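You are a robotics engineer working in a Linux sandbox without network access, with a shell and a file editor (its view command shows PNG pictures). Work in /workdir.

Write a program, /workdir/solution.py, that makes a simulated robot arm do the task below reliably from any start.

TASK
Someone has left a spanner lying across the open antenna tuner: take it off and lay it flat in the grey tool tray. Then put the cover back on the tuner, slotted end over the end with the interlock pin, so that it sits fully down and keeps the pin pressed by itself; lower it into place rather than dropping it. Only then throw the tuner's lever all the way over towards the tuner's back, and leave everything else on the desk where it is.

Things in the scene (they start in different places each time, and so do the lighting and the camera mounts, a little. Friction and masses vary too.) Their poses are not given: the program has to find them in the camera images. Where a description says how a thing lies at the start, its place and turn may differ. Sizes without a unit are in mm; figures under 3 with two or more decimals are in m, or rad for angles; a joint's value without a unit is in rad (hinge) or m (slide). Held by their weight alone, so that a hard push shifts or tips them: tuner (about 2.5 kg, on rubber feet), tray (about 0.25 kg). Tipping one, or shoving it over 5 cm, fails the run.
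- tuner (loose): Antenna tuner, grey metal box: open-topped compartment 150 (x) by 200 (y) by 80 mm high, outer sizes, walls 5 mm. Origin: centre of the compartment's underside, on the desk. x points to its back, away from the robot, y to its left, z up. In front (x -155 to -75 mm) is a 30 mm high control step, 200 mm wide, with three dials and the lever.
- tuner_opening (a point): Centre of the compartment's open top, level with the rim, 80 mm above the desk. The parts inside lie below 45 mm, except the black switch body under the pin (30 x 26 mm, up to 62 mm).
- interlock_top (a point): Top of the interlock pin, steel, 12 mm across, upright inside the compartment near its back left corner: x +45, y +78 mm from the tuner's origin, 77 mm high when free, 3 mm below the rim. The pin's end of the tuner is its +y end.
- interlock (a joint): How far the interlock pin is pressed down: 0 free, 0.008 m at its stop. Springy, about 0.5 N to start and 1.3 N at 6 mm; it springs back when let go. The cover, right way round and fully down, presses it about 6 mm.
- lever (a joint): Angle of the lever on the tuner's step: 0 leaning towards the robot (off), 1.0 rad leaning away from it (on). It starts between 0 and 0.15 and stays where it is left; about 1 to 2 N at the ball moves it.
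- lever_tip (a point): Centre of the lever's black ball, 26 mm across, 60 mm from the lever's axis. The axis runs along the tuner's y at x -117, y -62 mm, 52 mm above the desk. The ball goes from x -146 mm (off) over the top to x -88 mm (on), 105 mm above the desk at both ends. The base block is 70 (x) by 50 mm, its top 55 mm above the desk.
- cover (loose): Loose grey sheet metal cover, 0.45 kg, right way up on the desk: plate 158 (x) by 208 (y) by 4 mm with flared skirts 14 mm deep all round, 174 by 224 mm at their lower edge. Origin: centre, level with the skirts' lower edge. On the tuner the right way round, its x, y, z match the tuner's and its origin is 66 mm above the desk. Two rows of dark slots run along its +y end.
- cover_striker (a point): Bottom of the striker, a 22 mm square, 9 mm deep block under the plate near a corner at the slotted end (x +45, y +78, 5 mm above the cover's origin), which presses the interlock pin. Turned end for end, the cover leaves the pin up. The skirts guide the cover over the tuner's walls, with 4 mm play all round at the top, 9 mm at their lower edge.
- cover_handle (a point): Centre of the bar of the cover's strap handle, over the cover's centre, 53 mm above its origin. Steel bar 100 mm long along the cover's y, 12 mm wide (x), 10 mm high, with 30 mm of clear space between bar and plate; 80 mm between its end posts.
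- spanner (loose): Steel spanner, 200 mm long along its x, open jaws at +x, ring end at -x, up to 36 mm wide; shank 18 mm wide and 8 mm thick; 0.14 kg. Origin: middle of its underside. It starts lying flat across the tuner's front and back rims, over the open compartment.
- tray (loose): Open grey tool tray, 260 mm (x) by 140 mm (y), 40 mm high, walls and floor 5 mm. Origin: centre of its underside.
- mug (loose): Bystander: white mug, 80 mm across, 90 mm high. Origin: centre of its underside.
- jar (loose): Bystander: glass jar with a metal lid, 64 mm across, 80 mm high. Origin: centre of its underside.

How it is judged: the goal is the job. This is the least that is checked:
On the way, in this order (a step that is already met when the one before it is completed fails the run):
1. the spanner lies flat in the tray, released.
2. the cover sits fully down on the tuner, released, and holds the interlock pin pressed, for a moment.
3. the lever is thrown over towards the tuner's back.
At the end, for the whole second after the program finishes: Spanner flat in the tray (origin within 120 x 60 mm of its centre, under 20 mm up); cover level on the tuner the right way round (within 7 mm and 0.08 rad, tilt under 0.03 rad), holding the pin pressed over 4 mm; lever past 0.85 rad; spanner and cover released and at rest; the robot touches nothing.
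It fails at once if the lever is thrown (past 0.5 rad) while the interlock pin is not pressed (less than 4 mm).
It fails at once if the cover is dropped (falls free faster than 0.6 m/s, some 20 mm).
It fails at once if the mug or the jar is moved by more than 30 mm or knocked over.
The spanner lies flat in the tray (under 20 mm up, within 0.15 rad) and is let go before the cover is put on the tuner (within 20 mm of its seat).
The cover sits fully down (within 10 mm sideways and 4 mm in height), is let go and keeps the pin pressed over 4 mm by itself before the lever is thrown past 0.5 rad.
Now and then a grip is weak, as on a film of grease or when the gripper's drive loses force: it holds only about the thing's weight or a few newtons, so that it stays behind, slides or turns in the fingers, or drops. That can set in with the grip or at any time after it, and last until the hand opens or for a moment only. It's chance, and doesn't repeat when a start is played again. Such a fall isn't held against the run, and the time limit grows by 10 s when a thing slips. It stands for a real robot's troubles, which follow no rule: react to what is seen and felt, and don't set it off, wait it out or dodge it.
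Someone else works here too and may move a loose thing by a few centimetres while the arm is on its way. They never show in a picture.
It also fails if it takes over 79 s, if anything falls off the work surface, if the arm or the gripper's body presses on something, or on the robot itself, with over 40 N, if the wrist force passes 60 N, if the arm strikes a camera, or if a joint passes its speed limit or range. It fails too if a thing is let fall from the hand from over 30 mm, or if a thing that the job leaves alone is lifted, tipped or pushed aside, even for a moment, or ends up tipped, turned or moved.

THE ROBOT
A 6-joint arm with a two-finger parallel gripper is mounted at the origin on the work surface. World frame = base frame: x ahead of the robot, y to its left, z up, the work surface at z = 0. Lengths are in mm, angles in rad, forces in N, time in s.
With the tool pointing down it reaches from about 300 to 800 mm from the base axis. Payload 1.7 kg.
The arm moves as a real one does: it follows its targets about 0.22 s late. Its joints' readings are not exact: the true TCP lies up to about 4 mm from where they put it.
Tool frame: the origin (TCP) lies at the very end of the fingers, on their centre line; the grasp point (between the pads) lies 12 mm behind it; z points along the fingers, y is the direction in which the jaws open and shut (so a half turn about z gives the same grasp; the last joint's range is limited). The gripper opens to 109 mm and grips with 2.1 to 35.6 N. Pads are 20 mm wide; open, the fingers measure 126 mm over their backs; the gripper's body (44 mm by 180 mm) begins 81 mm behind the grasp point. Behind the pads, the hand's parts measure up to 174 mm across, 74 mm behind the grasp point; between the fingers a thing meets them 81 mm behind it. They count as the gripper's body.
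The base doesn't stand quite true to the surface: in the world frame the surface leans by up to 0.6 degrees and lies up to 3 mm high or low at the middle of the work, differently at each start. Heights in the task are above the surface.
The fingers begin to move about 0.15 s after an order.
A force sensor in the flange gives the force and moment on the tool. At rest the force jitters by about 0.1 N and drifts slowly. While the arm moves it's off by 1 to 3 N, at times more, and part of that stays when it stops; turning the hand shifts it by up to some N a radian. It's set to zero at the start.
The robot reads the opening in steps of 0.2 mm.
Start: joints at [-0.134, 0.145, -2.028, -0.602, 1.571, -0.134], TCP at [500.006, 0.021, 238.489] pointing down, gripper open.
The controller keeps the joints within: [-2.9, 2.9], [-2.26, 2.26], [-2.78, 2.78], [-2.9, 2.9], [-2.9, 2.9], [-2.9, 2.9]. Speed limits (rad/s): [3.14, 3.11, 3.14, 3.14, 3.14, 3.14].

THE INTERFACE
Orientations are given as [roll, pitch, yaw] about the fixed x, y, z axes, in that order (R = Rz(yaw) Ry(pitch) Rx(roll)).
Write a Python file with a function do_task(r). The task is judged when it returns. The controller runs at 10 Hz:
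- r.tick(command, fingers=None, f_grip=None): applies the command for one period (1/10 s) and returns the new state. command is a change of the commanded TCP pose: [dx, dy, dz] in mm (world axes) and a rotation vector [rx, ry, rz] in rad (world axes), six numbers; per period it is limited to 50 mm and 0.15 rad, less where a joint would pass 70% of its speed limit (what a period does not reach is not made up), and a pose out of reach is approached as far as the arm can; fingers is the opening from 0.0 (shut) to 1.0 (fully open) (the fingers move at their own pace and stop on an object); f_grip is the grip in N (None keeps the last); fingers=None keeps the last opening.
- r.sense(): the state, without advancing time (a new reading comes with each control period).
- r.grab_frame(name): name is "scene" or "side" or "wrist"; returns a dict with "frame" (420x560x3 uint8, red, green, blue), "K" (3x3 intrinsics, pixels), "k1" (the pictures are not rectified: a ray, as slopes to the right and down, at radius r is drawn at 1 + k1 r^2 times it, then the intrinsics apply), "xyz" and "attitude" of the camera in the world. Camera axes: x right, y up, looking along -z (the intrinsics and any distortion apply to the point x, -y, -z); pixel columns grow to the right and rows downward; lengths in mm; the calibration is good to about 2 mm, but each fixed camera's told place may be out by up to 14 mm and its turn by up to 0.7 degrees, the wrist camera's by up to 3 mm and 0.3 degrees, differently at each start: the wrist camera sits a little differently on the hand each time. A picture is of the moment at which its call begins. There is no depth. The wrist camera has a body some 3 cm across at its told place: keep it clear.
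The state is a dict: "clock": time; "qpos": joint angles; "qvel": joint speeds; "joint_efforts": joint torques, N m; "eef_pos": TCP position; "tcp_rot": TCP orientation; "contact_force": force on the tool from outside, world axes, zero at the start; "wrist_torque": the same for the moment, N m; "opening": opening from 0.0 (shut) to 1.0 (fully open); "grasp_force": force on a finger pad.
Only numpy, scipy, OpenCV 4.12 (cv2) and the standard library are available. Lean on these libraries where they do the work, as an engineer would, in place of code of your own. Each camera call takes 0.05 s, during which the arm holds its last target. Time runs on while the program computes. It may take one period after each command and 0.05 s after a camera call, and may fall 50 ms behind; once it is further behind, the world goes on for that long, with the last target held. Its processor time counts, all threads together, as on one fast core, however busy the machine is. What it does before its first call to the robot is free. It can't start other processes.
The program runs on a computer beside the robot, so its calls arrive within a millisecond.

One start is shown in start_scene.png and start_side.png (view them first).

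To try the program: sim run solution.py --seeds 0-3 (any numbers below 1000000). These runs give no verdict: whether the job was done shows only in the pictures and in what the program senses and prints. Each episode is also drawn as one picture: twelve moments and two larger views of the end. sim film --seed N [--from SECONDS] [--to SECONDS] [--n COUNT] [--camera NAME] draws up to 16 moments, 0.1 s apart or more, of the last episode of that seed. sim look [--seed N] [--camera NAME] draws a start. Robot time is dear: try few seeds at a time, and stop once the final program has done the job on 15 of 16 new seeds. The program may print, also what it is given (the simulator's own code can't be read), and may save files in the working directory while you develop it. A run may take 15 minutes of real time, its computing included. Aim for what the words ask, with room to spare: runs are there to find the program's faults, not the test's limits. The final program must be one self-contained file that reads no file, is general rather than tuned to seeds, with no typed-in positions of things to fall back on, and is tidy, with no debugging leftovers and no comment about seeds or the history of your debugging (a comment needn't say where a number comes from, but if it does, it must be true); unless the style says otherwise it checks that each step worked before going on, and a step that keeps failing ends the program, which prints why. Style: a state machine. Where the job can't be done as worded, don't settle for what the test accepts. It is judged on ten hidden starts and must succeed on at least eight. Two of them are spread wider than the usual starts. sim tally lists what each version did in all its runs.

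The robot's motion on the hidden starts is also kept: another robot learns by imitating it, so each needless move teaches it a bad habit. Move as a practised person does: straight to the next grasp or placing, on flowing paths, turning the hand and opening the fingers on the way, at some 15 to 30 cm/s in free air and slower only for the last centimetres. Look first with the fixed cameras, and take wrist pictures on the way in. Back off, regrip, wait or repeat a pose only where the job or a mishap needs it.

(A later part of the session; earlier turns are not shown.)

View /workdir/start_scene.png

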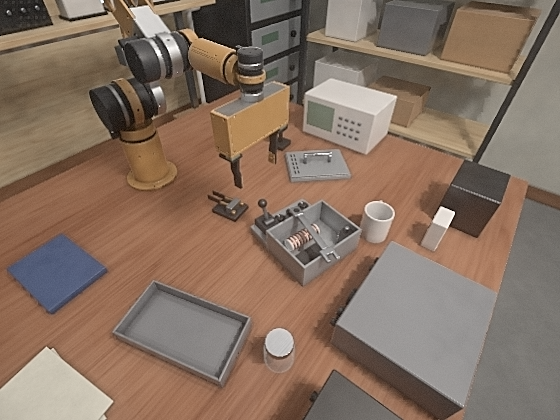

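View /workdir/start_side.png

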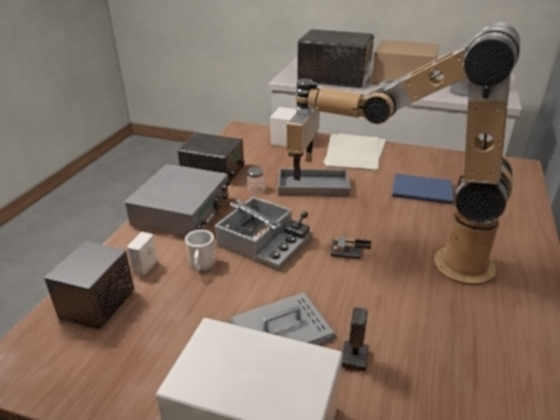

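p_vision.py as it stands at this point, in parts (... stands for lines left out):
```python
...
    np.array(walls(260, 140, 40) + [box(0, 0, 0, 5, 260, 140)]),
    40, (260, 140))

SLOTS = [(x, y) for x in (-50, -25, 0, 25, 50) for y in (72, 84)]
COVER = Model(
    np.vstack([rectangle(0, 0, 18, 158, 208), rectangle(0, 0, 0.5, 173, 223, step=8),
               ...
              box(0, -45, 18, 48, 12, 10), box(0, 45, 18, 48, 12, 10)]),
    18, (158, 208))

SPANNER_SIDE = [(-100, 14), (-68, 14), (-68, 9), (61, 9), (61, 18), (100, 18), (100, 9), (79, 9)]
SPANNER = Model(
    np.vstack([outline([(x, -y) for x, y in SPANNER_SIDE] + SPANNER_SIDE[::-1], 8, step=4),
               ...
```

```bash
cd /workdir; sed -i 's/for x in (-50, -25, 0, 25, 50) for y in (72, 84)/for x in (-52, -26, 0, 26, 52) for y in (76, 88)/; s/(61, 9), (61, 18)/(64, 9), (64, 18)/; s/(79, 9)/(80, 9)/; s/y > 78/y > 82/' p_vision.py
cat > p_arm.py <<'E'


# -------------------------------------------------------------------- motion

PERIOD = 0.1
TRAVEL_SPEED = 280.0
RISE_SPEED = 220.0
TURN_SPEED = 1.3
RAMP_TIME = 0.45
POINTING_DOWN = Rotation.from_euler("x", np.pi)


def up(height):
    return np.array([0.0, 0, height, 0, 0, 0])


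class Stroke:
    """A smooth change of the hand's pose: ease in, cruise, ease out."""

    def __init__(self, change, start, speed, ramp=RAMP_TIME):
        cruise = max(np.linalg.norm(change[:3]) / speed, np.linalg.norm(change[3:]) / TURN_SPEED)
        self.ramp = np.clip(np.sqrt(cruise * ramp), PERIOD, ramp)
        self.cruise = max(cruise, self.ramp)
        self.change, self.start, self.duration = change, start, self.cruise + self.ramp

    def share(self, time):
        """How much of the stroke is done at this time."""
        def run(t):
            eased = np.clip(t, 0, self.ramp)
            return (eased - self.ramp / np.pi * np.sin(np.pi * eased / self.ramp)) / 2 + np.maximum(t - self.ramp, 0)
        return (run(time - self.start) - run(time - self.start - self.cruise)) / self.cruise

    def time_to_cover(self, distance):
        """Time from the stroke's start until it has covered the distance."""
        times = np.linspace(0, self.duration, 50)
        return np.interp(distance, self.share(self.start + times) * (np.linalg.norm(self.change[:3]) + 1e-6), times)


class Arm:
    """Moves the hand by the sum of its strokes. A level hand pose points straight down."""

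    def __init__(self, robot):
        self.robot = robot
        self.state = robot.sense()
        self.sent = np.zeros(6)
        self.sent = self.pose
        self.strokes, self.time = [], 0.0
        self.fingers = self.grip = None

    @property
    def pose(self):
        angles = (Rotation.from_euler("xyz", self.state["tcp_rot"]) * POINTING_DOWN).as_euler("xyz")
        return np.r_[self.state["eef_pos"], self.sent[3:] + wrap(angles - self.sent[3:])]

    @property
    def gap(self):
        return self.state["opening"] * MAX_GAP

    @property
    def force(self):
        return np.array(self.state["contact_force"])

    @property
    def goal(self):
        return self.sent + sum(s.change * (1 - s.share(self.time)) for s in self.strokes)

    @property
    def time_left(self):
        return max((s.start + s.duration - self.time for s in self.strokes), default=0.0)

    def set_fingers(self, gap, grip=None):
        self.fingers, self.grip = gap / MAX_GAP, grip

    def move(self, goal, speed=TRAVEL_SPEED, ramp=RAMP_TIME):
        """Blend in a straight stroke, so that the motion under way ends at the goal."""
        self.strokes.append(Stroke(goal - self.goal, self.time, speed, ramp))

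    def arch(self, goal, height, leave, arrive):
        """Go to the goal over the given height, straight up as far as leave and straight down from arrive."""
        height = max(height, self.sent[Z], goal[Z])
        rise = Stroke(up(height - self.sent[Z]), self.time, RISE_SPEED)
        across = Stroke((goal - self.sent) * [1, 1, 0, 1, 1, 1],
                        self.time + max(0, rise.time_to_cover(leave - self.sent[Z]) - 0.15), TRAVEL_SPEED)
        fall = Stroke(up(goal[Z] - height), 0.0, RISE_SPEED)
        fall.start = max(self.time + rise.duration - rise.ramp,
                         across.start + across.duration - 0.15 - fall.time_to_cover(height - arrive))
        self.strokes = [rise, across, fall]

    def halt(self):
        """Drop all strokes and call the lagging hand's target back to where the hand is."""
        self.strokes = []
        self.send(self.pose - self.sent)

    def step(self):
        """Run the strokes for one period, more slowly if they would pass the controller's limits."""
        period = PERIOD
        while True:
            change = sum((s.change * (s.share(self.time + period) - s.share(self.time)) for s in self.strokes),
                         np.zeros(6))
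            if np.linalg.norm(change[:3]) < 40 and abs(change[3:]).sum() < 0.145:
                break
            period *= 0.9
        self.time += period
        self.strokes = [s for s in self.strokes if s.start + s.duration > self.time]
        self.send(change)

    def send(self, change):
        target = self.sent + change
        turn = Rotation.from_matrix(rotation(target) @ rotation(self.sent).T)
        self.state = self.robot.tick([*change[:3], *turn.as_rotvec()], self.fingers, self.grip)
        self.sent = target
E
cat > p_job.py <<'E'


class Job:
    def __init__(self, robot):
        self.robot, self.arm = robot, Arm(robot)

    def look(self, camera):
        return View(self.robot.grab_frame(camera), self.arm.state)

    def approach(self, aim, hover, height, leave, arrive, watch):
        arm = self.arm
        arm.arch(aim() + up(hover), height, leave, arrive)
        n = 0
        while arm.time_left > 0.3:
            arm.step(); n += 1
            if n % 3 == 0:
                watch(); arm.move(aim() + up(hover)) if arm.time_left>0.3 else 0

    def run(self, extra=0):
        while self.arm.strokes: self.arm.step()
        for _ in range(extra): self.arm.step()

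    def touch(self, goal, speed, direction, limit):
        arm = self.arm
        arm.move(goal, speed, 0.3)
        arm.step();arm.step()
        f0 = arm.force
        while arm.strokes:
            arm.step()
            if (arm.force - f0) @ direction > limit: break
        arm.halt()

    def go(self):
        arm = self.arm
        sc, sd, w = [self.look(n) for n in ('scene', 'side', 'wrist')]
        P = {}
        P['tuner'] = survey([sc, sd], TUNER, np.arange(-1, 1.01, .08)).pose
        P['tray'] = survey([sc, sd], TRAY, np.arange(-np.pi/2, np.pi/2, .08), [P['tuner']]).pose
        P['cover'] = survey([sc, sd], COVER, np.arange(-np.pi, np.pi, .08), list(P.values())).pose
        P['tuner'] = locate(w, TUNER, P['tuner'], 40, .1).pose
        P['spanner'] = locate(w, SPANNER, compose(P['tuner'], up(80)), (30, 80), .7).pose
        M = dict(tuner=TUNER, tray=TRAY, cover=COVER, spanner=SPANNER)
        def watch(*names):
            def f():
                v = self.look('wrist')
                for n in names:
                    fit = locate(v, M[n], P[n], 50, .1)
                    print("%.2f %8s [%6.1f %6.1f %5.1f %6.3f %6.3f %6.3f] %.2f %.2f" % (arm.state['clock'], n, *fit.pose, fit.support, fit.seen), arm.pose.round(1), (arm.sent-arm.pose).round(1))
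                    if fit.support > .5 and fit.seen > .35: P[n] = fit.pose
            return f
        arm.set_fingers(50)
        aim = lambda: level_pose(to_world(P['spanner'], (0, 0, -2)), P['spanner'][YAW])
        self.approach(aim, 30, 0, 0, 170, watch('tuner', 'spanner'))
        arm.move(aim(), 80); self.run(1); watch('tuner', 'spanner')()
        arm.set_fingers(0, 30); self.run(8); watch('tuner', 'spanner')()
        aim = lambda: level_pose(to_world(P['tray'], (0, 0, 5)), P['tray'][YAW])
        self.approach(aim, 12, 140, 110, 80, watch('tray'))
        self.touch(aim() - up(10), 25, [0, 0, 1], 4)
        arm.set_fingers(50); self.run(5); watch('tray')()
        yaw = wrap(P['cover'][YAW] + np.pi/2, np.pi); turn = yaw - P['cover'][YAW]
        aim = lambda: level_pose(to_world(P['cover'], (0, 0, 41)), P['cover'][YAW] + turn)
        self.approach(aim, 35, 170, 70, 130, watch('tuner', 'cover'))
        arm.move(aim(), 80); self.run(1); watch('cover')()
        arm.set_fingers(0, 35); self.run(8); watch('cover')()
        held = relative(P['cover'], arm.pose); print('held', held)
        def aim():
            p = compose(compose(P['tuner'], up(66)), held); p[3:5] = 0; return p
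        self.approach(aim, 22, 180, 140, 160, lambda: self.look(('wrist','scene','side')[int(arm.time*10+.5)//3%3]))
        self.look('wrist')
        self.touch(aim() - up(10), 25, [0, 0, 1], 8)
        print('seat', arm.pose - aim())
        arm.set_fingers(56); self.run(5)
        P['cover'] = compose(P['tuner'], up(66)); watch('cover')()
        yaw = arm.sent[YAW]
        aim = lambda: level_pose(to_world(P['tuner'], (-142, -62, 98)), yaw)
        self.approach(aim, 0, 145, 132, 130, watch('cover'))
        arm.move(level_pose(to_world(P['tuner'], (-83, -62, 98)), yaw), 100)
        while arm.time_left > .3: arm.step()
        self.touch(level_pose(to_world(P['tuner'], (-63, -62, 98)), yaw), 20, -rotation(P['tuner'])[:, 0], 4)
        print('lever', relative(P['tuner'], arm.pose))
        arm.move(level_pose(to_world(P['tuner'], (-88, -62, 98)), yaw)); arm.step()
        arm.move(arm.goal + up(80)); self.run(2); watch('cover')()


def do_task(r):
    Job(r).go()
E
cat > p_log.py <<'E'


_do_task = do_task
def do_task(r):
    import pickle
    np.set_printoptions(precision=3, suppress=True, linewidth=170)
    log = {'ticks': [], 'frames': []}
    class R:
        def sense(s): return r.sense()
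        def tick(s, c, f=None, g=None):
            st = r.tick(c, f, g); log['ticks'].append((c, f, st)); return st
        def grab_frame(s, n):
            st = r.sense(); f = r.grab_frame(n); log['frames'].append((n, f, st)); return f
    try: _do_task(R())
    finally:
        for n in ('scene','side','wrist'): R().grab_frame(n)
        tag = "%d" % abs(log['frames'][0][1]['xyz'][0] * 1000)
        print("TAG", tag); pickle.dump(log, open('data/r_%s.pkl' % tag, 'wb'))
E
cat > go.sh <<'E'
cat p_vision.py p_arm.py p_job.py > solution.py; cat solution.py $2 p_log.py > logged.py
sim run logged.py --seeds $1 | awk '/^seed/{s=$2; sub(":","",s)} /TAG/{system("mv data/r_"$2".pkl data/r"s".pkl"); next} {print}'
E
cat > tk.py <<'E'
import sys; from dev import *
L=pickle.load(open(f'data/r{sys.argv[1]}.pkl','rb')); a,b=map(float,sys.argv[2:4])
c=L['frames'][0][2]['eef_pos'].copy()
for cm,f,s in L['ticks']:
    c+=cm[:3]
    if a<=s['clock']<=b: print("%5.2f pos %6.1f %6.1f %6.1f lag %5.1f %5.1f %5.1f yaw %5.2f F %5.1f %5.1f %5.1f T %5.2f %5.2f gap %5.1f g %4.1f"%(s['clock'],*s['eef_pos'],*(c-s['eef_pos']),s['tcp_rot'][2],*s['contact_force'],*s['wrist_torque'][:2],s['opening']*109,s['grasp_force']))
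E
time bash go.sh 0; python3 tk.py 0 0 99
```

```text
seed 0: ran (23.57 s, 0.42 s of it while the program computed)
  peaks (forces smoothed over 0.04 s; joint_speed as a share of its limit): {'wrist_N': 33.99, 'joint_speed': 0.29}
  printed:
    0.88    tuner [ 599.6  -10.5   3.0  0.003 -0.005 -0.053] 0.75 0.57 [502.7  -0.4 240.2  -0.   -0.   -0. ] [20.4 -8.9 -4.6  0.   0.  -0.1]
    0.88  spanner [ 603.3  -41.5  79.1  0.003 -0.002 -0.259] 0.79 0.67 [502.7  -0.4 240.2  -0.   -0.   -0. ] [20.4 -8.9 -4.6  0.   0.  -0.1]
    1.23    tuner [ 599.4  -11.1   3.1  0.002 -0.006 -0.052] 0.73 0.73 [546.  -17.8 225.9   0.    0.   -0.1] [ 42.7 -17.9 -36.   -0.   -0.   -0.1]
    1.23  spanner [ 603.9  -42.2  82.4  0.003 -0.001 -0.260] 0.80 0.86 [546.  -17.8 225.9   0.    0.   -0.1] [ 42.7 -17.9 -36.   -0.   -0.   -0.1]
    1.57    tuner [ 599.1  -12.1   3.1  0.002 -0.007 -0.051] 0.70 0.53 [595.6 -38.2 170.3  -0.    0.   -0.2] [  8.4  -4.  -40.2   0.   -0.   -0. ]
    1.57  spanner [ 603.4  -43.0  81.7  0.002  0.002 -0.262] 0.86 1.00 [595.6 -38.2 170.3  -0.    0.   -0.2] [  8.4  -4.  -40.2   0.   -0.   -0. ]
    2.73    tuner [ 598.5  -12.4   3.1  0.002 -0.003 -0.049] 0.68 0.36 [603.8 -43.1  81.4  -0.   -0.   -0.3] [-0.4  0.  -1.7  0.   0.   0. ]
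    2.73  spanner [ 603.6  -43.3  75.6  0.002  0.002 -0.258] 0.59 0.64 [603.8 -43.1  81.4  -0.   -0.   -0.3] [-0.4  0.  -1.7  0.   0.   0. ]
    3.58    tuner [ 598.7   -2.2  -1.9  0.001 -0.003 -0.048] 0.48 0.35 [603.9 -43.1  80.7  -0.   -0.   -0.3] [-0.5  0.1 -1.   0.   0.  -0. ]
    3.58  spanner [ 603.5  -43.2  75.3  0.002  0.002 -0.256] 0.69 0.50 [603.9 -43.1  80.7  -0.   -0.   -0.3] [-0.5  0.1 -1.   0.   0.  -0. ]
    3.92     tray [ 485.7  221.2   7.5  0.006  0.005 -0.094] 0.00 0.00 [603.5 -43.1  81.1  -0.   -0.   -0.3] [-0.4  1.1 20.2  0.   0.   0. ]
    4.28     tray [ 555.7  218.3  10.2  0.004  0.005 -0.031] 0.39 0.12 [600.4 -34.2 116.9  -0.   -0.   -0.3] [-8.  38.6 22.   0.   0.   0. ]
    4.62     tray [ 582.7  232.6   7.5  0.006  0.005 -0.023] 0.37 0.26 [588.2  30.4 140.4  -0.   -0.   -0.2] [-14.6  55.7  -0.4   0.    0.    0. ]
    4.97     tray [ 535.4  261.2   5.1  0.007  0.005 -0.024] 0.70 0.38 [567.7 111.5 139.7  -0.    0.   -0.2] [-12.9  56.5   0.2   0.   -0.    0. ]
    5.33     tray [ 536.7  261.0   5.7  0.009  0.007 -0.023] 0.58 0.55 [549.2 188.7 136.7  -0.    0.   -0.1] [ -7.9  47.1 -25.7   0.   -0.    0. ]
    5.67     tray [ 542.2  262.1   4.3  0.009  0.007 -0.030] 0.55 0.46 [538.5 246.8  92.8  -0.    0.   -0. ] [ -1.8  14.1 -44.8   0.   -0.    0. ]
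    7.42     tray [ 529.7  278.5   4.4  0.008  0.010 -0.038] 0.38 0.33 [546.4 262.4   8.    0.   -0.   -0. ] [-2.4  0.1 -0.2  0.   0.   0. ]
    7.78    tuner [ 553.5  -15.4   3.1  0.002 -0.003 -0.099] 0.00 0.00 [546.  262.7  10.    0.   -0.   -0. ] [-1.9 -0.1 17.2  0.   0.   0. ]
    7.78    cover [ 448.9 -341.9   7.6 -0.005  0.000 -2.239] 0.00 0.00 [546.  262.7  10.    0.   -0.   -0. ] [-1.9 -0.1 17.2  0.   0.   0. ]
    8.12    tuner [ 577.5   36.4   3.0  0.002 -0.003 -0.038] 0.14 0.11 [544.9 262.5  48.6   0.   -0.   -0. ] [ -2.  -13.9  41.7   0.    0.   -0. ]
    8.12    cover [ 448.9 -341.9   7.6 -0.005  0.000 -2.239] 0.00 0.00 [544.9 262.5  48.6   0.   -0.   -0. ] [ -2.  -13.9  41.7   0.    0.   -0. ]
    8.47    tuner [ 557.3   33.3   7.4  0.003 -0.003 -0.053] 0.23 0.34 [542.2 229.2 113.3   0.   -0.   -0.1] [ -5.2 -55.2  39.4  -0.    0.   -0.1]
    8.47    cover [ 448.9 -341.9   7.6 -0.005  0.000 -2.239] 0.00 0.00 [542.2 229.2 113.3   0.   -0.   -0.1] [ -5.2 -55.2  39.4  -0.    0.   -0.1]
    8.82    tuner [ 602.2   -6.6   1.4  0.000 -0.005 -0.051] 0.54 0.40 [537.5 150.2 164.7   0.   -0.   -0.1] [ -7.1 -60.    5.3  -0.    0.   -0.1]
    8.82    cover [ 486.1 -234.8   7.4 -0.005  0.000 -2.160] 0.20 0.08 [537.5 150.2 164.7   0.   -0.   -0.1] [ -7.1 -60.    5.3  -0.    0.   -0.1]
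    9.18    tuner [ 600.8  -10.6   2.3  0.002 -0.006 -0.051] 0.78 0.56 [529.3  66.3 171.6   0.   -0.   -0.2] [ -5.6 -59.8  -1.6   0.    0.   -0.1]
    9.18    cover [ 526.1 -271.2   7.9 -0.006  0.000 -2.117] 0.44 0.20 [529.3  66.3 171.6   0.   -0.   -0.2] [ -5.6 -59.8  -1.6   0.    0.   -0.1]
    9.53    tuner [ 599.5  -10.5   3.1  0.003 -0.008 -0.052] 0.77 0.62 [522.4 -17.2 171.2  -0.   -0.   -0.3] [ -5.3 -60.   -1.2   0.   -0.   -0.1]
    9.53    cover [ 511.4 -292.1   1.5 -0.006 -0.001 -2.119] 0.80 0.36 [522.4 -17.2 171.2  -0.   -0.   -0.3] [ -5.3 -60.   -1.2   0.   -0.   -0.1]
    9.88    tuner [ 598.1  -10.1   3.3  0.008 -0.009 -0.052] 0.77 0.64 [ 519.3 -100.6  171.5   -0.    -0.    -0.4] [  2.7 -61.5  -7.6   0.    0.   -0. ]
    9.88    cover [ 509.7 -292.0   1.5 -0.008  0.006 -2.121] 0.78 0.81 [ 519.3 -100.6  171.5   -0.    -0.    -0.4] [  2.7 -61.5  -7.6   0.    0.   -0. ]
    10.22    tuner [ 596.7   -9.6   3.8  0.014 -0.009 -0.056] 0.76 0.39 [ 520.1 -185.4  168.1   -0.    -0.    -0.4] [ -6.5 -60.5  -8.1   0.    0.   -0.1]
    10.22    cover [ 508.1 -292.2   2.0 -0.008  0.010 -2.119] 0.80 0.88 [ 520.1 -185.4  168.1   -0.    -0.    -0.4] [ -6.5 -60.5  -8.1   0.    0.   -0.1]
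    10.57    tuner [ 579.9  -60.9   3.8  0.014 -0.009 -0.048] 0.26 0.18 [ 512.  -261.4  150.9   -0.    -0.    -0.5] [ -3.8 -30.5 -38.5   0.    0.   -0. ]
    10.57    cover [ 506.6 -292.4   1.7 -0.008  0.017 -2.118] 0.78 0.87 [ 512.  -261.4  150.9   -0.    -0.    -0.5] [ -3.8 -30.5 -38.5   0.    0.   -0. ]
    11.72    cover [ 505.6 -292.7   1.7 -0.006  0.020 -2.115] 0.76 0.65 [ 506.8 -293.1   45.    -0.    -0.    -0.5] [-0.3 -0.  -2.2  0.   0.   0. ]
    12.57    cover [ 505.5 -292.9   1.8 -0.004  0.022 -2.115] 0.78 0.66 [ 507.1 -293.2   43.8   -0.    -0.    -0.5] [-0.6  0.1 -1.   0.   0.   0. ]
    held [-1.458  1.358 41.947 -0.022 -0.007  1.568]
    seat [ 4.091 -0.471 -0.568 -0.013 -0.001  0.   ]
    17.57    cover [ 599.0  -11.0  69.8  0.014 -0.000 -0.054] 0.74 0.65 [596.4  -9.4 109.2  -0.   -0.    1.5] [ 0.9 -0.5  2.2 -0.   0.  -0. ]
    17.93    cover [ 598.7  -10.9  70.0  0.015  0.007 -0.053] 0.73 0.64 [596.5  -9.4 114.7  -0.   -0.    1.5] [-3.2 -2.  18.4 -0.   0.  -0. ]
    18.27    cover [ 598.7  -10.7  69.5  0.013  0.001 -0.053] 0.76 0.75 [580.7 -16.7 143.1  -0.   -0.    1.5] [-44.7 -16.1   1.9   0.    0.   -0. ]
    18.62    cover [ 597.9   -9.7  69.3  0.008  0.009 -0.054] 0.75 0.68 [512.5 -42.2 146.8  -0.   -0.    1.5] [-47.5 -17.3  -5.8   0.    0.   -0. ]
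    lever [-66.932 -62.069  97.695   0.015   0.013   1.568]
    22.07    cover [ 597.3   -9.7  69.9  0.006  0.011 -0.053] 0.69 0.51 [504.7 -67.2 178.6   0.   -0.    1.5] [-0.2 -0.7  1.5 -0.   0.  -0. ]
seed 0 drawn, picture: /workdir/pics/film_25_0.png
1 run
 0.68 pos  499.6    0.1  238.0 lag   1.1  -0.4  -0.3 yaw  0.00 F   0.1   0.0   0.1 T -0.00 -0.00 gap 109.0 g  0.0
 0.78 pos  499.6    0.1  238.0 lag   8.0  -3.2  -0.4 yaw  0.00 F  -0.2   0.0  -0.5 T -0.00  0.02 gap 105.6 g  0.0
 0.88 pos  502.7   -0.4  240.2 lag  20.4  -8.9  -4.6 yaw -0.01 F  -1.3   0.7  -0.3 T  0.04  0.07 gap  91.9 g  0.0
 1.02 pos  516.7   -5.5  240.1 lag  28.7 -12.8 -13.3 yaw -0.04 F   1.0   1.1  -0.0 T  0.03  0.01 gap  68.6 g  0.0
 1.12 pos  528.7  -10.6  235.3 lag  40.6 -17.3 -24.7 yaw -0.07 F  -0.6   0.9   0.7 T  0.02  0.03 gap  54.1 g  0.0
 1.23 pos  546.0  -17.8  225.9 lag  42.7 -17.9 -36.0 yaw -0.12 F   0.0  -0.2   0.4 T -0.01  0.01 gap  50.4 g  0.0
 1.38 pos  573.4  -29.1  202.6 lag  26.7 -11.4 -33.0 yaw -0.18 F   0.8   0.5  -1.6 T -0.03 -0.03 gap  50.1 g  0.0
 1.48 pos  586.1  -34.3  187.4 lag  17.7  -7.8 -38.0 yaw -0.22 F   0.5   0.1   0.0 T -0.00 -0.03 gap  49.9 g  0.0
 1.57 pos  595.6  -38.2  170.3 lag   8.4  -4.0 -40.2 yaw -0.24 F   1.0   0.0   0.6 T -0.02 -0.07 gap  49.9 g  0.0
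 1.73 pos  603.1  -41.1  144.6 lag   0.5  -1.5 -27.9 yaw -0.25 F   1.4   0.5  -0.8 T -0.01 -0.05 gap  49.9 g  0.0
 1.82 pos  605.1  -41.9  132.4 lag  -1.7  -1.1 -22.1 yaw -0.26 F   1.7  -0.2   0.5 T -0.01 -0.07 gap  49.9 g  0.0
 1.93 pos  605.2  -42.3  121.8 lag  -1.8  -0.7 -14.6 yaw -0.26 F   2.4   0.1  -0.6 T -0.01 -0.06 gap  49.9 g  0.0
 2.02 pos  604.8  -42.7  114.4 lag  -1.4  -0.3 -12.1 yaw -0.26 F   1.4   0.5  -0.9 T  0.00 -0.04 gap  49.9 g  0.0
 2.12 pos  604.7  -42.9  109.5 lag  -1.3  -0.1 -14.0 yaw -0.26 F   0.5  -0.1  -0.7 T -0.01 -0.03 gap  49.9 g  0.0
 2.23 pos  604.7  -43.0  104.2 lag  -1.3  -0.0 -15.7 yaw -0.26 F   0.2  -0.3   0.4 T -0.01 -0.01 gap  49.9 g  0.0
 2.33 pos  604.4  -43.0   97.4 lag  -1.0  -0.0 -14.3 yaw -0.26 F   1.4  -0.4   0.0 T -0.02 -0.04 gap  49.9 g  0.0
 2.42 pos  604.0  -43.0   90.5 lag  -0.6  -0.0 -10.1 yaw -0.26 F   1.1  -0.2  -0.1 T -0.01 -0.03 gap  49.9 g  0.0
 2.52 pos  603.6  -43.0   85.2 lag  -0.3  -0.0  -5.4 yaw -0.26 F   1.0  -0.6   0.2 T -0.00 -0.05 gap  49.9 g  0.0
 2.62 pos  603.6  -43.0   82.3 lag  -0.3   0.0  -2.6 yaw -0.26 F   1.6  -0.6  -0.2 T -0.01 -0.05 gap  49.9 g  0.0
 2.73 pos  603.8  -43.1   81.4 lag  -0.4   0.0  -1.7 yaw -0.26 F   1.1  -0.3  -0.8 T -0.01 -0.03 gap  49.9 g  0.0
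 2.88 pos  604.0  -43.1   81.2 lag  -0.6   0.1  -1.4 yaw -0.26 F   1.2  -0.5  -0.4 T -0.01 -0.03 gap  49.9 g  0.0
 2.98 pos  604.0  -43.1   81.0 lag  -0.6   0.1  -1.3 yaw -0.26 F   1.2  -0.4   0.0 T -0.02 -0.04 gap  46.6 g  0.0
 3.08 pos  603.9  -43.1   80.9 lag  -0.6   0.1  -1.1 yaw -0.26 F   1.9  -0.2  -0.3 T -0.01 -0.05 gap  32.9 g  0.0
 3.17 pos  603.9  -43.1   80.7 lag  -0.5   0.1  -0.9 yaw -0.26 F   1.3  -2.7  -0.3 T -0.11 -0.08 gap  17.7 g 22.6
 3.27 pos  603.9  -43.2   80.7 lag  -0.5   0.1  -1.0 yaw -0.26 F   1.6  -0.1   0.4 T  0.00 -0.03 gap  17.7 g 30.0
 3.38 pos  603.9  -43.2   80.7 lag  -0.5   0.1  -1.0 yaw -0.26 F   1.5  -0.4   0.6 T  0.00 -0.03 gap  17.7 g 30.0
 3.48 pos  603.9  -43.2   80.7 lag  -0.5   0.1  -0.9 yaw -0.26 F   1.8  -0.4   0.8 T  0.01 -0.03 gap  17.7 g 30.0
 3.58 pos  603.9  -43.1   80.7 lag  -0.5   0.1  -1.0 yaw -0.26 F   1.5  -0.3   0.6 T -0.01 -0.04 gap  17.7 g 30.0
 3.73 pos  603.9  -43.2   80.7 lag  -0.5   0.1   0.1 yaw -0.26 F   1.3  -0.4   0.6 T -0.00 -0.03 gap  17.7 g 30.0
 3.83 pos  603.9  -43.1   80.7 lag  -0.5   0.1   6.8 yaw -0.26 F   1.2  -0.4   0.6 T  0.00 -0.04 gap  17.7 g 30.0
 3.92 pos  603.5  -43.1   81.1 lag  -0.4   1.1  20.2 yaw -0.26 F   1.2   0.0  -1.7 T -0.01 -0.08 gap  17.7 g 30.0
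 4.08 pos  601.0  -42.6   90.5 lag   0.5   7.4  27.6 yaw -0.26 F   1.3  -0.5  -2.1 T -0.01 -0.03 gap  17.7 g 30.0
 4.17 pos  600.9  -41.6  102.4 lag  -3.0  22.2  29.6 yaw -0.26 F   1.2  -1.7  -2.5 T -0.09 -0.04 gap  17.7 g 30.0
 4.28 pos  600.4  -34.2  116.9 lag  -8.0  38.6  22.0 yaw -0.26 F   1.2  -1.0  -1.8 T -0.07 -0.02 gap  17.7 g 30.0
 4.42 pos  599.1  -11.8  136.0 lag -12.9  43.3   4.0 yaw -0.24 F   1.3  -0.6  -0.9 T -0.04 -0.08 gap  17.7 g 30.0
 4.53 pos  594.1    7.2  139.6 lag -14.2  51.6   0.4 yaw -0.23 F   1.6  -0.4  -1.5 T -0.07 -0.03 gap  17.7 g 30.0
 4.62 pos  588.2   30.4  140.4 lag -14.6  55.7  -0.4 yaw -0.21 F   1.9  -1.7  -1.7 T -0.05 -0.04 gap  17.7 g 30.0
 4.78 pos  578.6   66.6  140.1 lag -11.3  46.7  -0.1 yaw -0.19 F   0.2  -1.3  -1.3 T -0.01 -0.02 gap  17.7 g 30.0
 4.88 pos  573.1   87.6  139.7 lag -12.0  53.0   0.3 yaw -0.17 F   0.9  -1.0  -2.0 T -0.03 -0.03 gap  17.7 g 30.0
 4.97 pos  567.7  111.5  139.7 lag -12.9  56.5   0.2 yaw -0.16 F   0.8  -1.3  -2.3 T -0.04 -0.02 gap  17.7 g 30.0
 5.12 pos  559.1  148.0  139.8 lag  -9.5  44.6  -2.7 yaw -0.13 F  -0.6  -0.2  -2.5 T  0.01 -0.04 gap  17.7 g 30.0
 5.22 pos  553.7  168.0  139.9 lag  -7.5  44.8 -12.8 yaw -0.11 F   1.7  -1.0  -1.0 T -0.01 -0.04 gap  17.7 g 30.0
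 5.33 pos  549.2  188.7  136.7 lag  -7.9  47.1 -25.7 yaw -0.09 F  -0.5  -0.1  -2.3 T -0.01  0.02 gap  17.7 g 30.0
 5.47 pos  542.9  218.5  121.9 lag  -4.8  33.7 -31.5 yaw -0.06 F  -0.3   0.0  -1.7 T  0.02  0.03 gap  17.7 g 30.0
 5.58 pos  540.6  234.1  109.7 lag  -3.5  25.5 -41.0 yaw -0.04 F  -0.1   0.3  -0.6 T  0.03 -0.02 gap  17.7 g 30.0
 5.67 pos  538.5  246.8   92.8 lag  -1.8  14.1 -44.8 yaw -0.03 F   0.1   0.3  -0.4 T  0.03  0.03 gap  17.7 g 30.0
 5.83 pos  535.4  256.3   63.4 lag   4.1   5.1 -31.4 yaw -0.03 F  -0.0  -0.3  -1.8 T  0.03  0.01 gap  17.7 g 30.0
 5.92 pos  535.9  258.7   49.1 lag   6.4   3.3 -26.0 yaw -0.03 F   0.4   0.4  -0.9 T  0.03  0.01 gap  17.7 g 30.0
 6.03 pos  537.7  259.9   36.8 lag   4.5   2.1 -17.0 yaw -0.03 F  -0.5   0.9  -1.1 T  0.04  0.01 gap  17.7 g 30.0
 6.12 pos  539.6  260.6   27.9 lag   2.7   1.4 -10.4 yaw -0.03 F  -0.2   0.1  -1.9 T -0.00 -0.00 gap  17.7 g 30.0
 6.22 pos  541.2  261.2   23.0 lag   1.1   0.8  -8.0 yaw -0.03 F  -0.5  -0.9  -1.9 T -0.01 -0.00 gap  17.7 g 30.0
 6.33 pos  542.1  261.7   19.9 lag   0.1   0.3  -7.4 yaw -0.03 F  -0.5   0.3  -0.8 T  0.03  0.00 gap  17.7 g 30.0
 6.42 pos  542.6  261.9   17.1 lag  -0.3   0.1  -7.1 yaw -0.03 F  -0.9   0.1  -1.3 T  0.02  0.01 gap  17.7 g 30.0
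 6.53 pos  542.7  262.0   14.3 lag  -0.4   0.0  -6.7 yaw -0.03 F  -0.4  -0.4  -1.6 T -0.00  0.01 gap  17.7 g 30.0
 6.62 pos  542.7  262.0   11.5 lag  -0.4   0.0  -6.4 yaw -0.03 F  -0.7   0.3  -0.9 T  0.02  0.02 gap  17.7 g 30.0
 6.72 pos  542.7  262.0    8.8 lag  -0.4  -0.0  -6.2 yaw -0.03 F   0.4   0.5  -1.3 T  0.01 -0.01 gap  17.7 g 30.0
 6.83 pos  544.1  262.6    7.8 lag  -1.8  -0.6  -7.4 yaw -0.03 F  -5.1  -1.5  12.3 T -0.18  1.03 gap  17.7 g 38.0
 6.92 pos  545.8  263.1    7.8 lag  -1.8  -0.6   0.0 yaw -0.03 F  -7.0  -1.4  19.1 T -0.35  1.35 gap  17.7 g 40.8
 7.03 pos  546.1  263.2    7.8 lag  -2.0  -0.7   0.0 yaw -0.03 F  -6.2  -1.5  15.7 T -0.26  1.21 gap  17.7 g 39.2
 7.12 pos  546.4  262.5    7.8 lag  -2.3   0.1   0.0 yaw -0.03 F  -2.6  -6.1  15.5 T -1.05  0.37 gap  21.0 g  7.4
 7.22 pos  546.4  262.4    7.9 lag  -2.4   0.2  -0.1 yaw -0.03 F  -0.4  -3.0   8.8 T -0.53  0.05 gap  34.7 g  4.3
 7.33 pos  546.4  262.4    8.0 lag  -2.4   0.1  -0.1 yaw -0.03 F  -0.2  -2.9   7.9 T -0.44  0.07 gap  47.3 g  3.9
 7.42 pos  546.4  262.4    8.0 lag  -2.4   0.1  -0.2 yaw -0.03 F  -0.5  -2.9   6.8 T -0.44  0.06 gap  49.6 g  3.6
 7.58 pos  546.4  262.4    8.0 lag  -2.4   0.2   0.7 yaw -0.03 F  -0.1  -2.6   6.4 T -0.42  0.02 gap  49.9 g  3.2
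 7.67 pos  546.4  262.5    8.1 lag  -2.3   0.0   6.2 yaw -0.03 F  -0.3   0.4  -0.2 T -0.01 -0.00 gap  49.9 g  0.1
 7.78 pos  546.0  262.7   10.0 lag  -1.9  -0.1  17.2 yaw -0.03 F  -0.0   1.1  -1.1 T  0.03  0.02 gap  49.9 g  0.0
 7.92 pos  546.2  262.9   21.8 lag  -2.2  -0.4  24.6 yaw -0.03 F  -0.1   0.4  -1.0 T -0.03  0.01 gap  49.9 g  0.0
 8.03 pos  545.4  262.7   32.4 lag  -1.6  -3.2  35.9 yaw -0.03 F  -0.2   0.5  -1.9 T  0.01  0.03 gap  49.9 g  0.0
 8.12 pos  544.9  262.5   48.6 lag  -2.0 -13.9  41.7 yaw -0.03 F  -0.8   0.8  -0.6 T  0.02  0.01 gap  49.9 g  0.0
 8.28 pos  544.9  257.2   78.5 lag  -3.5 -28.8  33.9 yaw -0.04 F   0.4   1.0   0.3 T  0.05  0.00 gap  49.9 g  0.0
 8.38 pos  543.7  247.1   94.8 lag  -4.4 -45.2  39.3 yaw -0.05 F  -0.9   0.4  -1.2 T  0.07  0.03 gap  49.9 g  0.0
 8.47 pos  542.2  229.2  113.3 lag  -5.2 -55.2  39.4 yaw -0.06 F  -0.5   0.5  -0.2 T  0.03  0.00 gap  49.9 g  0.0
 8.62 pos  541.2  195.7  142.9 lag  -6.4 -49.7  21.7 yaw -0.10 F   0.0  -1.0  -0.7 T  0.00  0.01 gap  49.9 g  0.0
 8.72 pos  539.4  174.7  155.5 lag  -6.9 -56.6  13.9 yaw -0.12 F   1.2   1.0   0.6 T  0.05  0.01 gap  49.9 g  0.0
 8.82 pos  537.5  150.2  164.7 lag  -7.1 -60.0   5.3 yaw -0.14 F   0.7   0.8  -1.6 T  0.03 -0.01 gap  49.9 g  0.0
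 8.97 pos  534.6  112.6  171.7 lag  -6.5 -50.3  -1.7 yaw -0.18 F   1.2  -1.2   0.9 T -0.02 -0.03 gap  49.9 g  0.0
 9.07 pos  532.3   91.0  172.4 lag  -6.4 -56.6  -2.4 yaw -0.20 F   0.8   0.1   0.1 T  0.02 -0.02 gap  49.9 g  0.0
 9.18 pos  529.3   66.3  171.6 lag  -5.6 -59.8  -1.6 yaw -0.22 F   1.0   0.4   0.3 T  0.03 -0.02 gap  49.9 g  0.0
 9.32 pos  525.8   28.9  171.2 lag  -4.3 -50.3  -1.2 yaw -0.26 F   1.8   0.2  -0.5 T -0.01 -0.05 gap  49.9 g  0.0
 9.43 pos  524.2    7.3  171.3 lag  -4.9 -56.6  -1.3 yaw -0.28 F   0.8   0.8   0.8 T  0.03 -0.01 gap  49.9 g  0.0
 9.53 pos  522.4  -17.2  171.2 lag  -5.3 -60.0  -1.2 yaw -0.30 F   1.6   0.6  -0.5 T  0.02 -0.05 gap  49.9 g  0.0
 9.68 pos  519.5  -54.6  171.3 lag  -2.2 -50.8  -2.6 yaw -0.34 F   2.3  -1.3   0.6 T -0.04 -0.07 gap  49.9 g  0.0
 9.78 pos  517.3  -75.9  171.4 lag   5.0 -58.2  -6.5 yaw -0.36 F   1.5  -0.0  -0.5 T -0.00 -0.03 gap  49.9 g  0.0
 9.88 pos  519.3 -100.6  171.5 lag   2.7 -61.5  -7.6 yaw -0.38 F   1.3  -0.1   0.4 T -0.01 -0.06 gap  49.9 g  0.0
10.03 pos  522.4 -138.9  169.2 lag  -3.5 -51.3  -5.3 yaw -0.41 F   1.8   1.2  -1.9 T -0.02 -0.05 gap  49.9 g  0.0
10.12 pos  521.6 -160.6  168.1 lag  -5.8 -57.5  -4.4 yaw -0.42 F   2.9   1.2  -0.9 T  0.04 -0.10 gap  49.9 g  0.0
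10.22 pos  520.1 -185.4  168.1 lag  -6.5 -60.5  -8.1 yaw -0.45 F   1.1   0.5   0.0 T -0.01 -0.07 gap  49.9 g  0.0
10.38 pos  517.2 -222.9  166.2 lag  -6.4 -46.9 -16.5 yaw -0.48 F   2.5  -0.6  -0.7 T -0.02 -0.06 gap  49.9 g  0.0
10.47 pos  514.6 -242.8  161.2 lag  -5.8 -42.7 -28.6 yaw -0.50 F   3.1  -0.4   1.1 T -0.00 -0.09 gap  49.9 g  0.0
10.57 pos  512.0 -261.4  150.9 lag  -3.8 -30.5 -38.5 yaw -0.52 F   2.1  -1.4   1.0 T -0.05 -0.07 gap  49.9 g  0.0
10.72 pos  509.1 -280.0  127.7 lag  -1.8 -12.9 -33.4 yaw -0.54 F   2.7  -1.5  -0.3 T -0.04 -0.06 gap  49.9 g  0.0
10.82 pos  509.6 -286.3  115.0 lag  -3.1  -6.8 -32.7 yaw -0.54 F   2.1  -2.2   0.2 T -0.03 -0.07 gap  49.9 g  0.0
10.93 pos  510.2 -289.7  102.6 lag  -3.7  -3.4 -26.8 yaw -0.54 F   2.3  -2.1  -0.7 T -0.06 -0.07 gap  49.9 g  0.0
11.03 pos  509.3 -290.5   90.7 lag  -2.8  -2.7 -20.1 yaw -0.55 F   2.6  -1.7   0.3 T -0.05 -0.08 gap  49.9 g  0.0
11.12 pos  508.9 -291.4   82.2 lag  -2.4  -1.7 -18.5 yaw -0.55 F   2.3  -1.5   0.2 T -0.04 -0.09 gap  49.9 g  0.0
11.22 pos  508.4 -292.4   74.5 lag  -1.9  -0.8 -18.6 yaw -0.55 F   2.7  -1.1   0.3 T -0.04 -0.08 gap  49.9 g  0.0
11.32 pos  507.9 -292.8   66.4 lag  -1.4  -0.3 -17.3 yaw -0.55 F   1.5  -1.8  -0.5 T -0.07 -0.07 gap  49.9 g  0.0
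11.43 pos  507.4 -293.0   58.3 lag  -0.9  -0.1 -13.6 yaw -0.55 F   3.1  -2.1  -1.1 T -0.05 -0.09 gap  49.9 g  0.0
11.53 pos  507.0 -293.0   51.5 lag  -0.5  -0.2  -8.5 yaw -0.55 F   2.5  -1.0  -0.0 T -0.01 -0.09 gap  49.9 g  0.0
11.62 pos  506.8 -293.0   47.0 lag  -0.3  -0.2  -4.3 yaw -0.55 F   2.0  -1.2   0.6 T -0.03 -0.07 gap  49.9 g  0.0
11.72 pos  506.8 -293.1   45.0 lag  -0.3  -0.0  -2.2 yaw -0.55 F   3.2  -1.4   0.3 T -0.04 -0.12 gap  49.9 g  0.0
11.88 pos  507.1 -293.3   44.3 lag  -0.6   0.1  -1.6 yaw -0.55 F   3.0  -1.4  -0.2 T -0.05 -0.11 gap  49.9 g  0.0
11.97 pos  507.1 -293.3   44.2 lag  -0.6   0.2  -1.4 yaw -0.55 F   3.4  -1.6  -0.3 T -0.04 -0.12 gap  46.6 g  0.0
12.07 pos  507.1 -293.3   44.0 lag  -0.6   0.2  -1.2 yaw -0.55 F   3.2  -1.1  -0.2 T -0.04 -0.11 gap  32.9 g  0.0
12.18 pos  507.1 -293.3   43.8 lag  -0.6   0.1  -1.1 yaw -0.55 F   3.1  -1.5  -0.3 T -0.05 -0.10 gap  17.5 g  0.0
12.28 pos  507.1 -293.2   43.8 lag  -0.6   0.1  -1.0 yaw -0.55 F   2.1  -0.9   0.9 T  0.09  0.06 gap  11.8 g 35.0
12.38 pos  507.1 -293.2   43.8 lag  -0.6   0.1  -1.0 yaw -0.55 F   2.0  -0.5   0.7 T  0.06  0.04 gap  11.8 g 35.0
12.47 pos  507.1 -293.2   43.8 lag  -0.6   0.1  -1.0 yaw -0.55 F   1.9  -0.5   1.3 T  0.07  0.05 gap  11.8 g 35.0
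12.57 pos  507.1 -293.2   43.8 lag  -0.6   0.1  -1.0 yaw -0.55 F   2.1  -0.7   1.3 T  0.06  0.06 gap  11.8 g 35.0
12.72 pos  507.1 -293.2   43.8 lag  -0.6   0.1  -0.2 yaw -0.55 F   2.0  -0.3   1.1 T  0.06  0.05 gap  11.8 g 35.0
12.82 pos  507.1 -293.2   43.8 lag  -0.6   0.1   5.4 yaw -0.55 F   2.3  -0.5   0.9 T  0.07  0.04 gap  11.8 g 35.0
12.93 pos  506.7 -293.0   43.9 lag  -0.3  -0.2  18.2 yaw -0.55 F   3.6  -1.9  -5.5 T -0.09 -0.21 gap  11.8 g 35.0
13.07 pos  505.2 -291.8   52.2 lag   1.3  -1.3  29.2 yaw -0.55 F   3.6  -0.9  -6.1 T -0.06 -0.15 gap  11.8 g 35.0
13.18 pos  504.7 -291.5   63.5 lag   1.7  -1.7  39.7 yaw -0.55 F   2.7  -0.9  -6.2 T -0.03 -0.09 gap  11.8 g 35.0
13.28 pos  503.9 -290.9   79.0 lag   2.7  -1.9  46.2 yaw -0.55 F   2.1  -1.2  -7.7 T -0.03 -0.05 gap  11.8 g 35.0
13.43 pos  505.3 -291.9  108.7 lag   2.5   2.8  38.2 yaw -0.54 F   3.1  -0.5  -5.0 T -0.06 -0.14 gap  11.8 g 35.0
13.53 pos  504.7 -291.4  124.8 lag   5.9  11.8  40.0 yaw -0.54 F   1.8  -0.8  -6.4 T -0.07 -0.03 gap  11.8 g 35.0
13.62 pos  505.4 -287.9  141.9 lag   9.9  23.2  33.8 yaw -0.50 F   1.7  -2.6  -7.0 T -0.17 -0.03 gap  11.8 g 35.0
13.78 pos  510.4 -275.0  164.6 lag  10.4  28.0  15.0 yaw -0.41 F   1.5  -1.2  -3.3 T -0.05 -0.05 gap  11.8 g 35.0
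13.88 pos  513.8 -263.8  172.2 lag  12.6  34.7   7.8 yaw -0.32 F   0.5  -0.2  -5.9 T -0.03  0.02 gap  11.8 g 35.0
13.97 pos  519.4 -250.0  177.3 lag  12.4  38.7   2.7 yaw -0.22 F  -0.7  -0.8  -3.2 T -0.03  0.03 gap  11.8 g 35.0
14.12 pos  527.9 -226.9  180.7 lag   9.5  33.6  -0.7 yaw -0.05 F   0.1   0.8  -5.6 T  0.06  0.00 gap  11.8 g 35.0
14.22 pos  531.9 -213.1  180.7 lag  11.0  37.6  -0.7 yaw  0.05 F  -0.9   0.6  -5.4 T -0.02  0.07 gap  11.8 g 35.0
14.32 pos  536.7 -197.4  180.6 lag  11.7  39.8  -0.6 yaw  0.17 F  -1.4  -0.0  -6.4 T -0.04  0.08 gap  11.8 g 35.0
14.47 pos  544.3 -173.2  180.6 lag   9.7  33.5  -0.6 yaw  0.34 F  -2.2   0.2  -5.6 T  0.04  0.08 gap  11.8 g 35.0
14.57 pos  548.5 -159.4  180.7 lag  11.1  37.6  -0.7 yaw  0.44 F  -2.6  -0.7  -5.1 T -0.06  0.12 gap  11.8 g 35.0
14.68 pos  552.8 -143.5  180.6 lag  12.3  39.6  -0.6 yaw  0.56 F  -3.3  -0.6  -6.2 T -0.06  0.10 gap  11.8 g 35.0
14.82 pos  558.8 -118.8  180.8 lag  11.9  32.9  -0.8 yaw  0.73 F  -5.4  -0.2  -5.7 T  0.02  0.17 gap  11.8 g 35.0
14.93 pos  563.5 -105.2  182.0 lag  12.7  37.1  -2.0 yaw  0.83 F  -5.3  -2.1  -6.3 T -0.09  0.21 gap  11.8 g 35.0
15.03 pos  568.5  -89.6  182.1 lag  13.3  39.5  -2.1 yaw  0.95 F  -6.5  -2.3  -6.1 T -0.09  0.22 gap  11.8 g 35.0
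15.18 pos  576.0  -65.6  181.9 lag  11.1  32.7  -2.7 yaw  1.12 F  -5.9  -1.5  -5.1 T -0.05  0.21 gap  11.8 g 35.0
15.28 pos  580.2  -52.1  181.6 lag  11.0  32.6  -8.6 yaw  1.22 F  -6.1  -3.2  -5.9 T -0.12  0.24 gap  11.8 g 35.0
15.38 pos  584.4  -38.2  179.3 lag   9.2  26.2 -19.1 yaw  1.32 F  -6.1  -4.4  -4.2 T -0.13  0.18 gap  11.8 g 35.0
15.53 pos  587.7  -21.9  167.5 lag   6.5  12.2 -21.7 yaw  1.43 F  -7.2  -3.8  -6.5 T -0.08  0.25 gap  11.8 g 35.0
15.68 pos  593.3  -15.2  157.0 lag   1.0   5.6 -20.8 yaw  1.48 F  -6.1  -3.9  -4.8 T -0.13  0.20 gap  11.8 g 35.0
15.78 pos  594.4  -12.8  148.2 lag  -0.1   3.2 -15.9 yaw  1.50 F  -7.2  -3.5  -5.8 T -0.12  0.23 gap  11.8 g 35.0
15.88 pos  594.1  -11.3  139.7 lag   0.2   1.7  -9.7 yaw  1.51 F  -7.0  -3.6  -5.7 T -0.12  0.26 gap  11.8 g 35.0
15.97 pos  594.2  -10.6  134.6 lag   0.1   1.0  -7.1 yaw  1.51 F  -7.2  -3.3  -5.7 T -0.13  0.25 gap  11.8 g 35.0
16.07 pos  594.6  -10.2  131.8 lag  -0.4   0.6  -6.8 yaw  1.51 F  -7.0  -4.1  -5.0 T -0.14  0.24 gap  11.8 g 35.0
16.18 pos  594.9  -10.0  129.3 lag  -0.6   0.4  -6.8 yaw  1.51 F  -7.1  -4.2  -5.3 T -0.15  0.24 gap  11.8 g 35.0
16.27 pos  594.8   -9.8  126.6 lag  -0.6   0.2  -6.5 yaw  1.51 F  -7.0  -4.2  -5.0 T -0.15  0.25 gap  11.8 g 35.0
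16.38 pos  594.8   -9.7  123.8 lag  -0.5   0.1  -6.3 yaw  1.51 F  -7.9  -4.6  -5.3 T -0.16  0.27 gap  11.8 g 35.0
16.48 pos  594.8   -9.7  121.2 lag  -0.5   0.1  -6.2 yaw  1.51 F  -6.3  -3.6  -5.4 T -0.14  0.22 gap  11.8 g 35.0
16.57 pos  594.9   -9.7  118.8 lag  -0.6   0.1  -6.2 yaw  1.51 F  -6.6  -4.2  -5.1 T -0.19  0.09 gap  11.8 g 35.0
16.68 pos  595.3   -9.7  116.7 lag  -1.0   0.1  -6.6 yaw  1.51 F  -6.5  -4.0  -4.0 T -0.18 -0.02 gap  11.8 g 35.0
16.77 pos  595.5   -9.7  114.5 lag  -1.3   0.1  -6.9 yaw  1.51 F  -5.4  -4.3  -3.6 T -0.18 -0.29 gap  11.8 g 35.0
16.88 pos  596.1   -9.8  112.6 lag  -1.8   0.2  -7.6 yaw  1.51 F  -3.7  -5.1   0.2 T -0.20 -0.54 gap  11.8 g 35.0
16.98 pos  597.2   -9.9  111.5 lag  -3.0   0.3  -8.6 yaw  1.51 F  -3.2  -4.9   4.3 T -0.03 -0.51 gap  11.8 g 35.1
17.07 pos  598.4  -10.1  111.2 lag  -1.1   0.1   0.3 yaw  1.51 F -13.0  -2.8  20.9 T  0.20  1.51 gap  11.8 g 35.0
17.18 pos  598.5  -10.1  111.2 lag  -1.2   0.2   0.3 yaw  1.51 F -13.2  -4.1  19.6 T -0.02  1.53 gap  11.8 g 35.0
17.27 pos  597.9   -9.8  110.5 lag  -0.7  -0.1   1.0 yaw  1.51 F  -6.8  -4.5  -1.2 T -0.16  0.25 gap  15.1 g  0.0
17.38 pos  597.5   -9.6  110.0 lag  -0.2  -0.3   1.4 yaw  1.51 F  -7.2  -5.0  -0.8 T -0.17  0.26 gap  28.8 g  0.0
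17.48 pos  596.7   -9.5  109.4 lag   0.5  -0.4   2.1 yaw  1.51 F  -7.5  -4.9  -0.6 T -0.19  0.27 gap  44.2 g  0.0
17.57 pos  596.4   -9.4  109.2 lag   0.9  -0.5   2.2 yaw  1.51 F  -7.8  -5.1  -1.2 T -0.18  0.24 gap  54.4 g  0.0
17.73 pos  596.4   -9.4  110.4 lag   0.8  -0.5   2.5 yaw  1.51 F  -7.9  -3.9  -1.0 T -0.14  0.26 gap  56.0 g  0.0
17.82 pos  596.4   -9.4  111.3 lag   0.6  -0.7   9.3 yaw  1.51 F  -7.4  -3.8  -0.5 T -0.13  0.27 gap  56.0 g  0.0
17.93 pos  596.5   -9.4  114.7 lag  -3.2  -2.0  18.4 yaw  1.51 F  -6.8  -4.1  -0.7 T -0.16  0.23 gap  56.0 g  0.0
18.07 pos  595.4   -9.5  127.3 lag -13.8  -6.3  15.1 yaw  1.52 F  -7.1  -3.1  -0.9 T -0.11  0.24 gap  56.0 g  0.0
18.18 pos  593.0  -12.0  137.5 lag -31.6 -11.3   7.5 yaw  1.52 F  -6.3  -4.1  -1.0 T -0.12  0.18 gap  56.0 g  0.0
18.27 pos  580.7  -16.7  143.1 lag -44.7 -16.1   1.9 yaw  1.52 F  -5.5  -4.1  -0.0 T -0.12  0.14 gap  56.0 g  0.0
18.43 pos  552.8  -26.7  146.2 lag -43.0 -16.0  -1.2 yaw  1.51 F  -7.5  -3.5   0.7 T -0.12  0.24 gap  56.0 g  0.0
18.52 pos  534.7  -33.8  147.1 lag -50.1 -18.4  -2.3 yaw  1.51 F  -6.5  -4.0   0.4 T -0.12  0.20 gap  56.0 g  0.0
18.62 pos  512.5  -42.2  146.8 lag -47.5 -17.3  -5.8 yaw  1.51 F  -7.5  -2.1  -1.4 T -0.10  0.24 gap  56.0 g  0.0
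18.77 pos  482.5  -53.6  145.4 lag -28.5 -10.0 -15.2 yaw  1.51 F  -7.0  -4.1   0.2 T -0.15  0.27 gap  56.0 g  0.0
18.88 pos  470.2  -58.6  141.5 lag -19.5  -6.3 -25.9 yaw  1.51 F  -6.7  -3.8  -0.3 T -0.17  0.23 gap  56.0 g  0.0
18.98 pos  462.0  -62.0  134.3 lag -11.0  -2.9 -30.0 yaw  1.51 F  -8.6  -4.5  -0.1 T -0.16  0.31 gap  56.0 g  0.0
19.07 pos  457.3  -63.7  123.1 lag  -3.8  -1.4 -23.1 yaw  1.51 F  -7.8  -4.7  -0.4 T -0.14  0.26 gap  56.0 g  0.0
19.18 pos  455.5  -64.2  112.7 lag   3.8  -1.2 -12.9 yaw  1.51 F  -8.3  -3.1  -0.3 T -0.12  0.30 gap  56.0 g  0.0
19.27 pos  456.0  -64.6  106.1 lag  12.1  -1.3  -6.2 yaw  1.51 F  -7.8  -4.0  -0.3 T -0.14  0.25 gap  56.0 g  0.0
19.38 pos  459.6  -65.8  102.5 lag  18.4  -0.7  -2.5 yaw  1.51 F  -8.4  -4.0  -1.6 T -0.13  0.28 gap  56.0 g  0.0
19.48 pos  470.1  -67.7  103.6 lag  17.9   0.7  -3.5 yaw  1.51 F  -7.9  -4.1  -0.1 T -0.14  0.25 gap  56.0 g  0.0
19.57 pos  479.0  -68.1  102.8 lag  18.5   0.5  -2.7 yaw  1.51 F -10.0  -3.8   3.3 T -0.10  0.92 gap  56.0 g  1.5
19.68 pos  488.4  -68.5  102.7 lag  16.2   0.5  -2.5 yaw  1.51 F -10.2  -4.0   1.5 T -0.12  0.72 gap  56.0 g  1.0
19.77 pos  497.0  -68.9  102.7 lag  11.6   0.7  -2.4 yaw  1.51 F  -9.0  -4.3   1.5 T -0.15  0.57 gap  56.0 g  0.7
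19.88 pos  503.3  -68.9  102.1 lag   7.3   0.6  -1.9 yaw  1.51 F  -9.6  -4.5   0.4 T -0.17  0.52 gap  56.0 g  0.6
19.98 pos  507.4  -68.7  101.5 lag   5.0   0.3  -1.3 yaw  1.51 F  -8.7  -5.1   1.1 T -0.22  0.50 gap  56.0 g  0.5
20.07 pos  510.2  -68.6  101.3 lag   4.3   0.1  -1.1 yaw  1.51 F  -8.1  -4.1   0.4 T -0.25  0.47 gap  56.0 g  0.5
20.18 pos  512.4  -68.6  101.2 lag   4.0   0.1  -0.9 yaw  1.51 F  -8.2  -5.2   0.4 T -0.33  0.46 gap  56.0 g  0.5
20.27 pos  514.4  -68.7  101.1 lag   4.0  -0.0  -0.8 yaw  1.51 F  -8.6  -6.0  -1.1 T -0.37  0.45 gap  56.0 g  0.5
20.38 pos  516.4  -68.7  100.9 lag   4.0  -0.1  -0.6 yaw  1.51 F  -8.8  -5.8  -1.3 T -0.32  0.46 gap  56.0 g  0.6
20.48 pos  518.3  -68.7  100.8 lag   4.1  -0.2  -0.5 yaw  1.51 F  -7.9  -4.4  -1.6 T -0.19  0.43 gap  56.0 g  0.6
20.57 pos  520.4  -68.7  100.8 lag   4.0  -0.3  -0.5 yaw  1.51 F  -8.6  -4.0  -1.5 T -0.14  0.48 gap  56.0 g  0.7
20.68 pos  522.5  -68.8  100.9 lag   3.9  -0.3  -0.5 yaw  1.51 F  -8.6  -4.1  -2.2 T -0.13  0.48 gap  56.0 g  0.7
20.77 pos  524.4  -69.0  100.9 lag   3.9  -0.3  -0.5 yaw  1.51 F -13.4  -3.5   0.3 T -0.04  1.36 gap  56.0 g  2.8
20.88 pos  525.1  -69.1  100.3 lag   4.2  -0.2   0.1 yaw  1.51 F -26.7  -2.7  13.8 T  0.23  4.40 gap  56.2 g  9.6
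20.98 pos  525.5  -69.2  100.1 lag  -0.4   0.1   0.2 yaw  1.51 F -34.9  -1.3  20.7 T  0.42  6.23 gap  56.3 g 13.7
21.07 pos  525.5  -69.1  100.0 lag  -2.8   0.2   0.3 yaw  1.51 F -33.7  -1.5  21.4 T  0.36  6.01 gap  56.3 g 13.1
21.18 pos  525.3  -69.1  100.0 lag -12.5   0.7   1.6 yaw  1.51 F -28.5  -2.9  22.5 T  0.11  4.94 gap  56.3 g 10.3
21.27 pos  521.5  -67.8   99.4 lag -16.4  -0.2  10.6 yaw  1.51 F  -6.5  -3.5  -0.5 T -0.14  0.20 gap  56.0 g  0.0
21.38 pos  514.0  -66.6  102.0 lag  -9.6  -1.4  25.4 yaw  1.51 F  -7.2  -3.9  -1.5 T -0.12  0.24 gap  56.0 g  0.0
21.48 pos  510.5  -67.1  113.7 lag  -6.0  -0.9  35.7 yaw  1.51 F  -7.3  -4.3  -0.4 T -0.15  0.24 gap  56.0 g  0.0
21.57 pos  506.5  -66.6  128.0 lag  -2.0  -1.3  40.0 yaw  1.51 F  -7.2  -3.3  -1.0 T -0.14  0.24 gap  56.0 g  0.0
21.68 pos  505.4  -66.5  146.0 lag  -0.9  -1.4  32.0 yaw  1.51 F  -7.6  -3.9  -0.6 T -0.14  0.25 gap  56.0 g  0.0
21.77 pos  505.9  -66.7  163.0 lag  -1.5  -1.2  17.2 yaw  1.51 F  -6.8  -3.5  -0.3 T -0.14  0.22 gap  56.0 g  0.0
21.88 pos  505.9  -66.7  173.5 lag  -1.4  -1.2   6.7 yaw  1.51 F  -7.5  -5.0  -0.0 T -0.16  0.24 gap  56.0 g  0.0
21.98 pos  505.2  -66.8  177.6 lag  -0.7  -1.2   2.6 yaw  1.51 F  -7.9  -3.9  -0.2 T -0.13  0.27 gap  56.0 g  0.0
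22.07 pos  504.7  -67.2  178.6 lag  -0.2  -0.7   1.5 yaw  1.51 F  -7.3  -4.0  -0.4 T -0.14  0.25 gap  56.0 g  0.0

real	0m20.163s
user	0m0.043s
sys	0m0.004s
```

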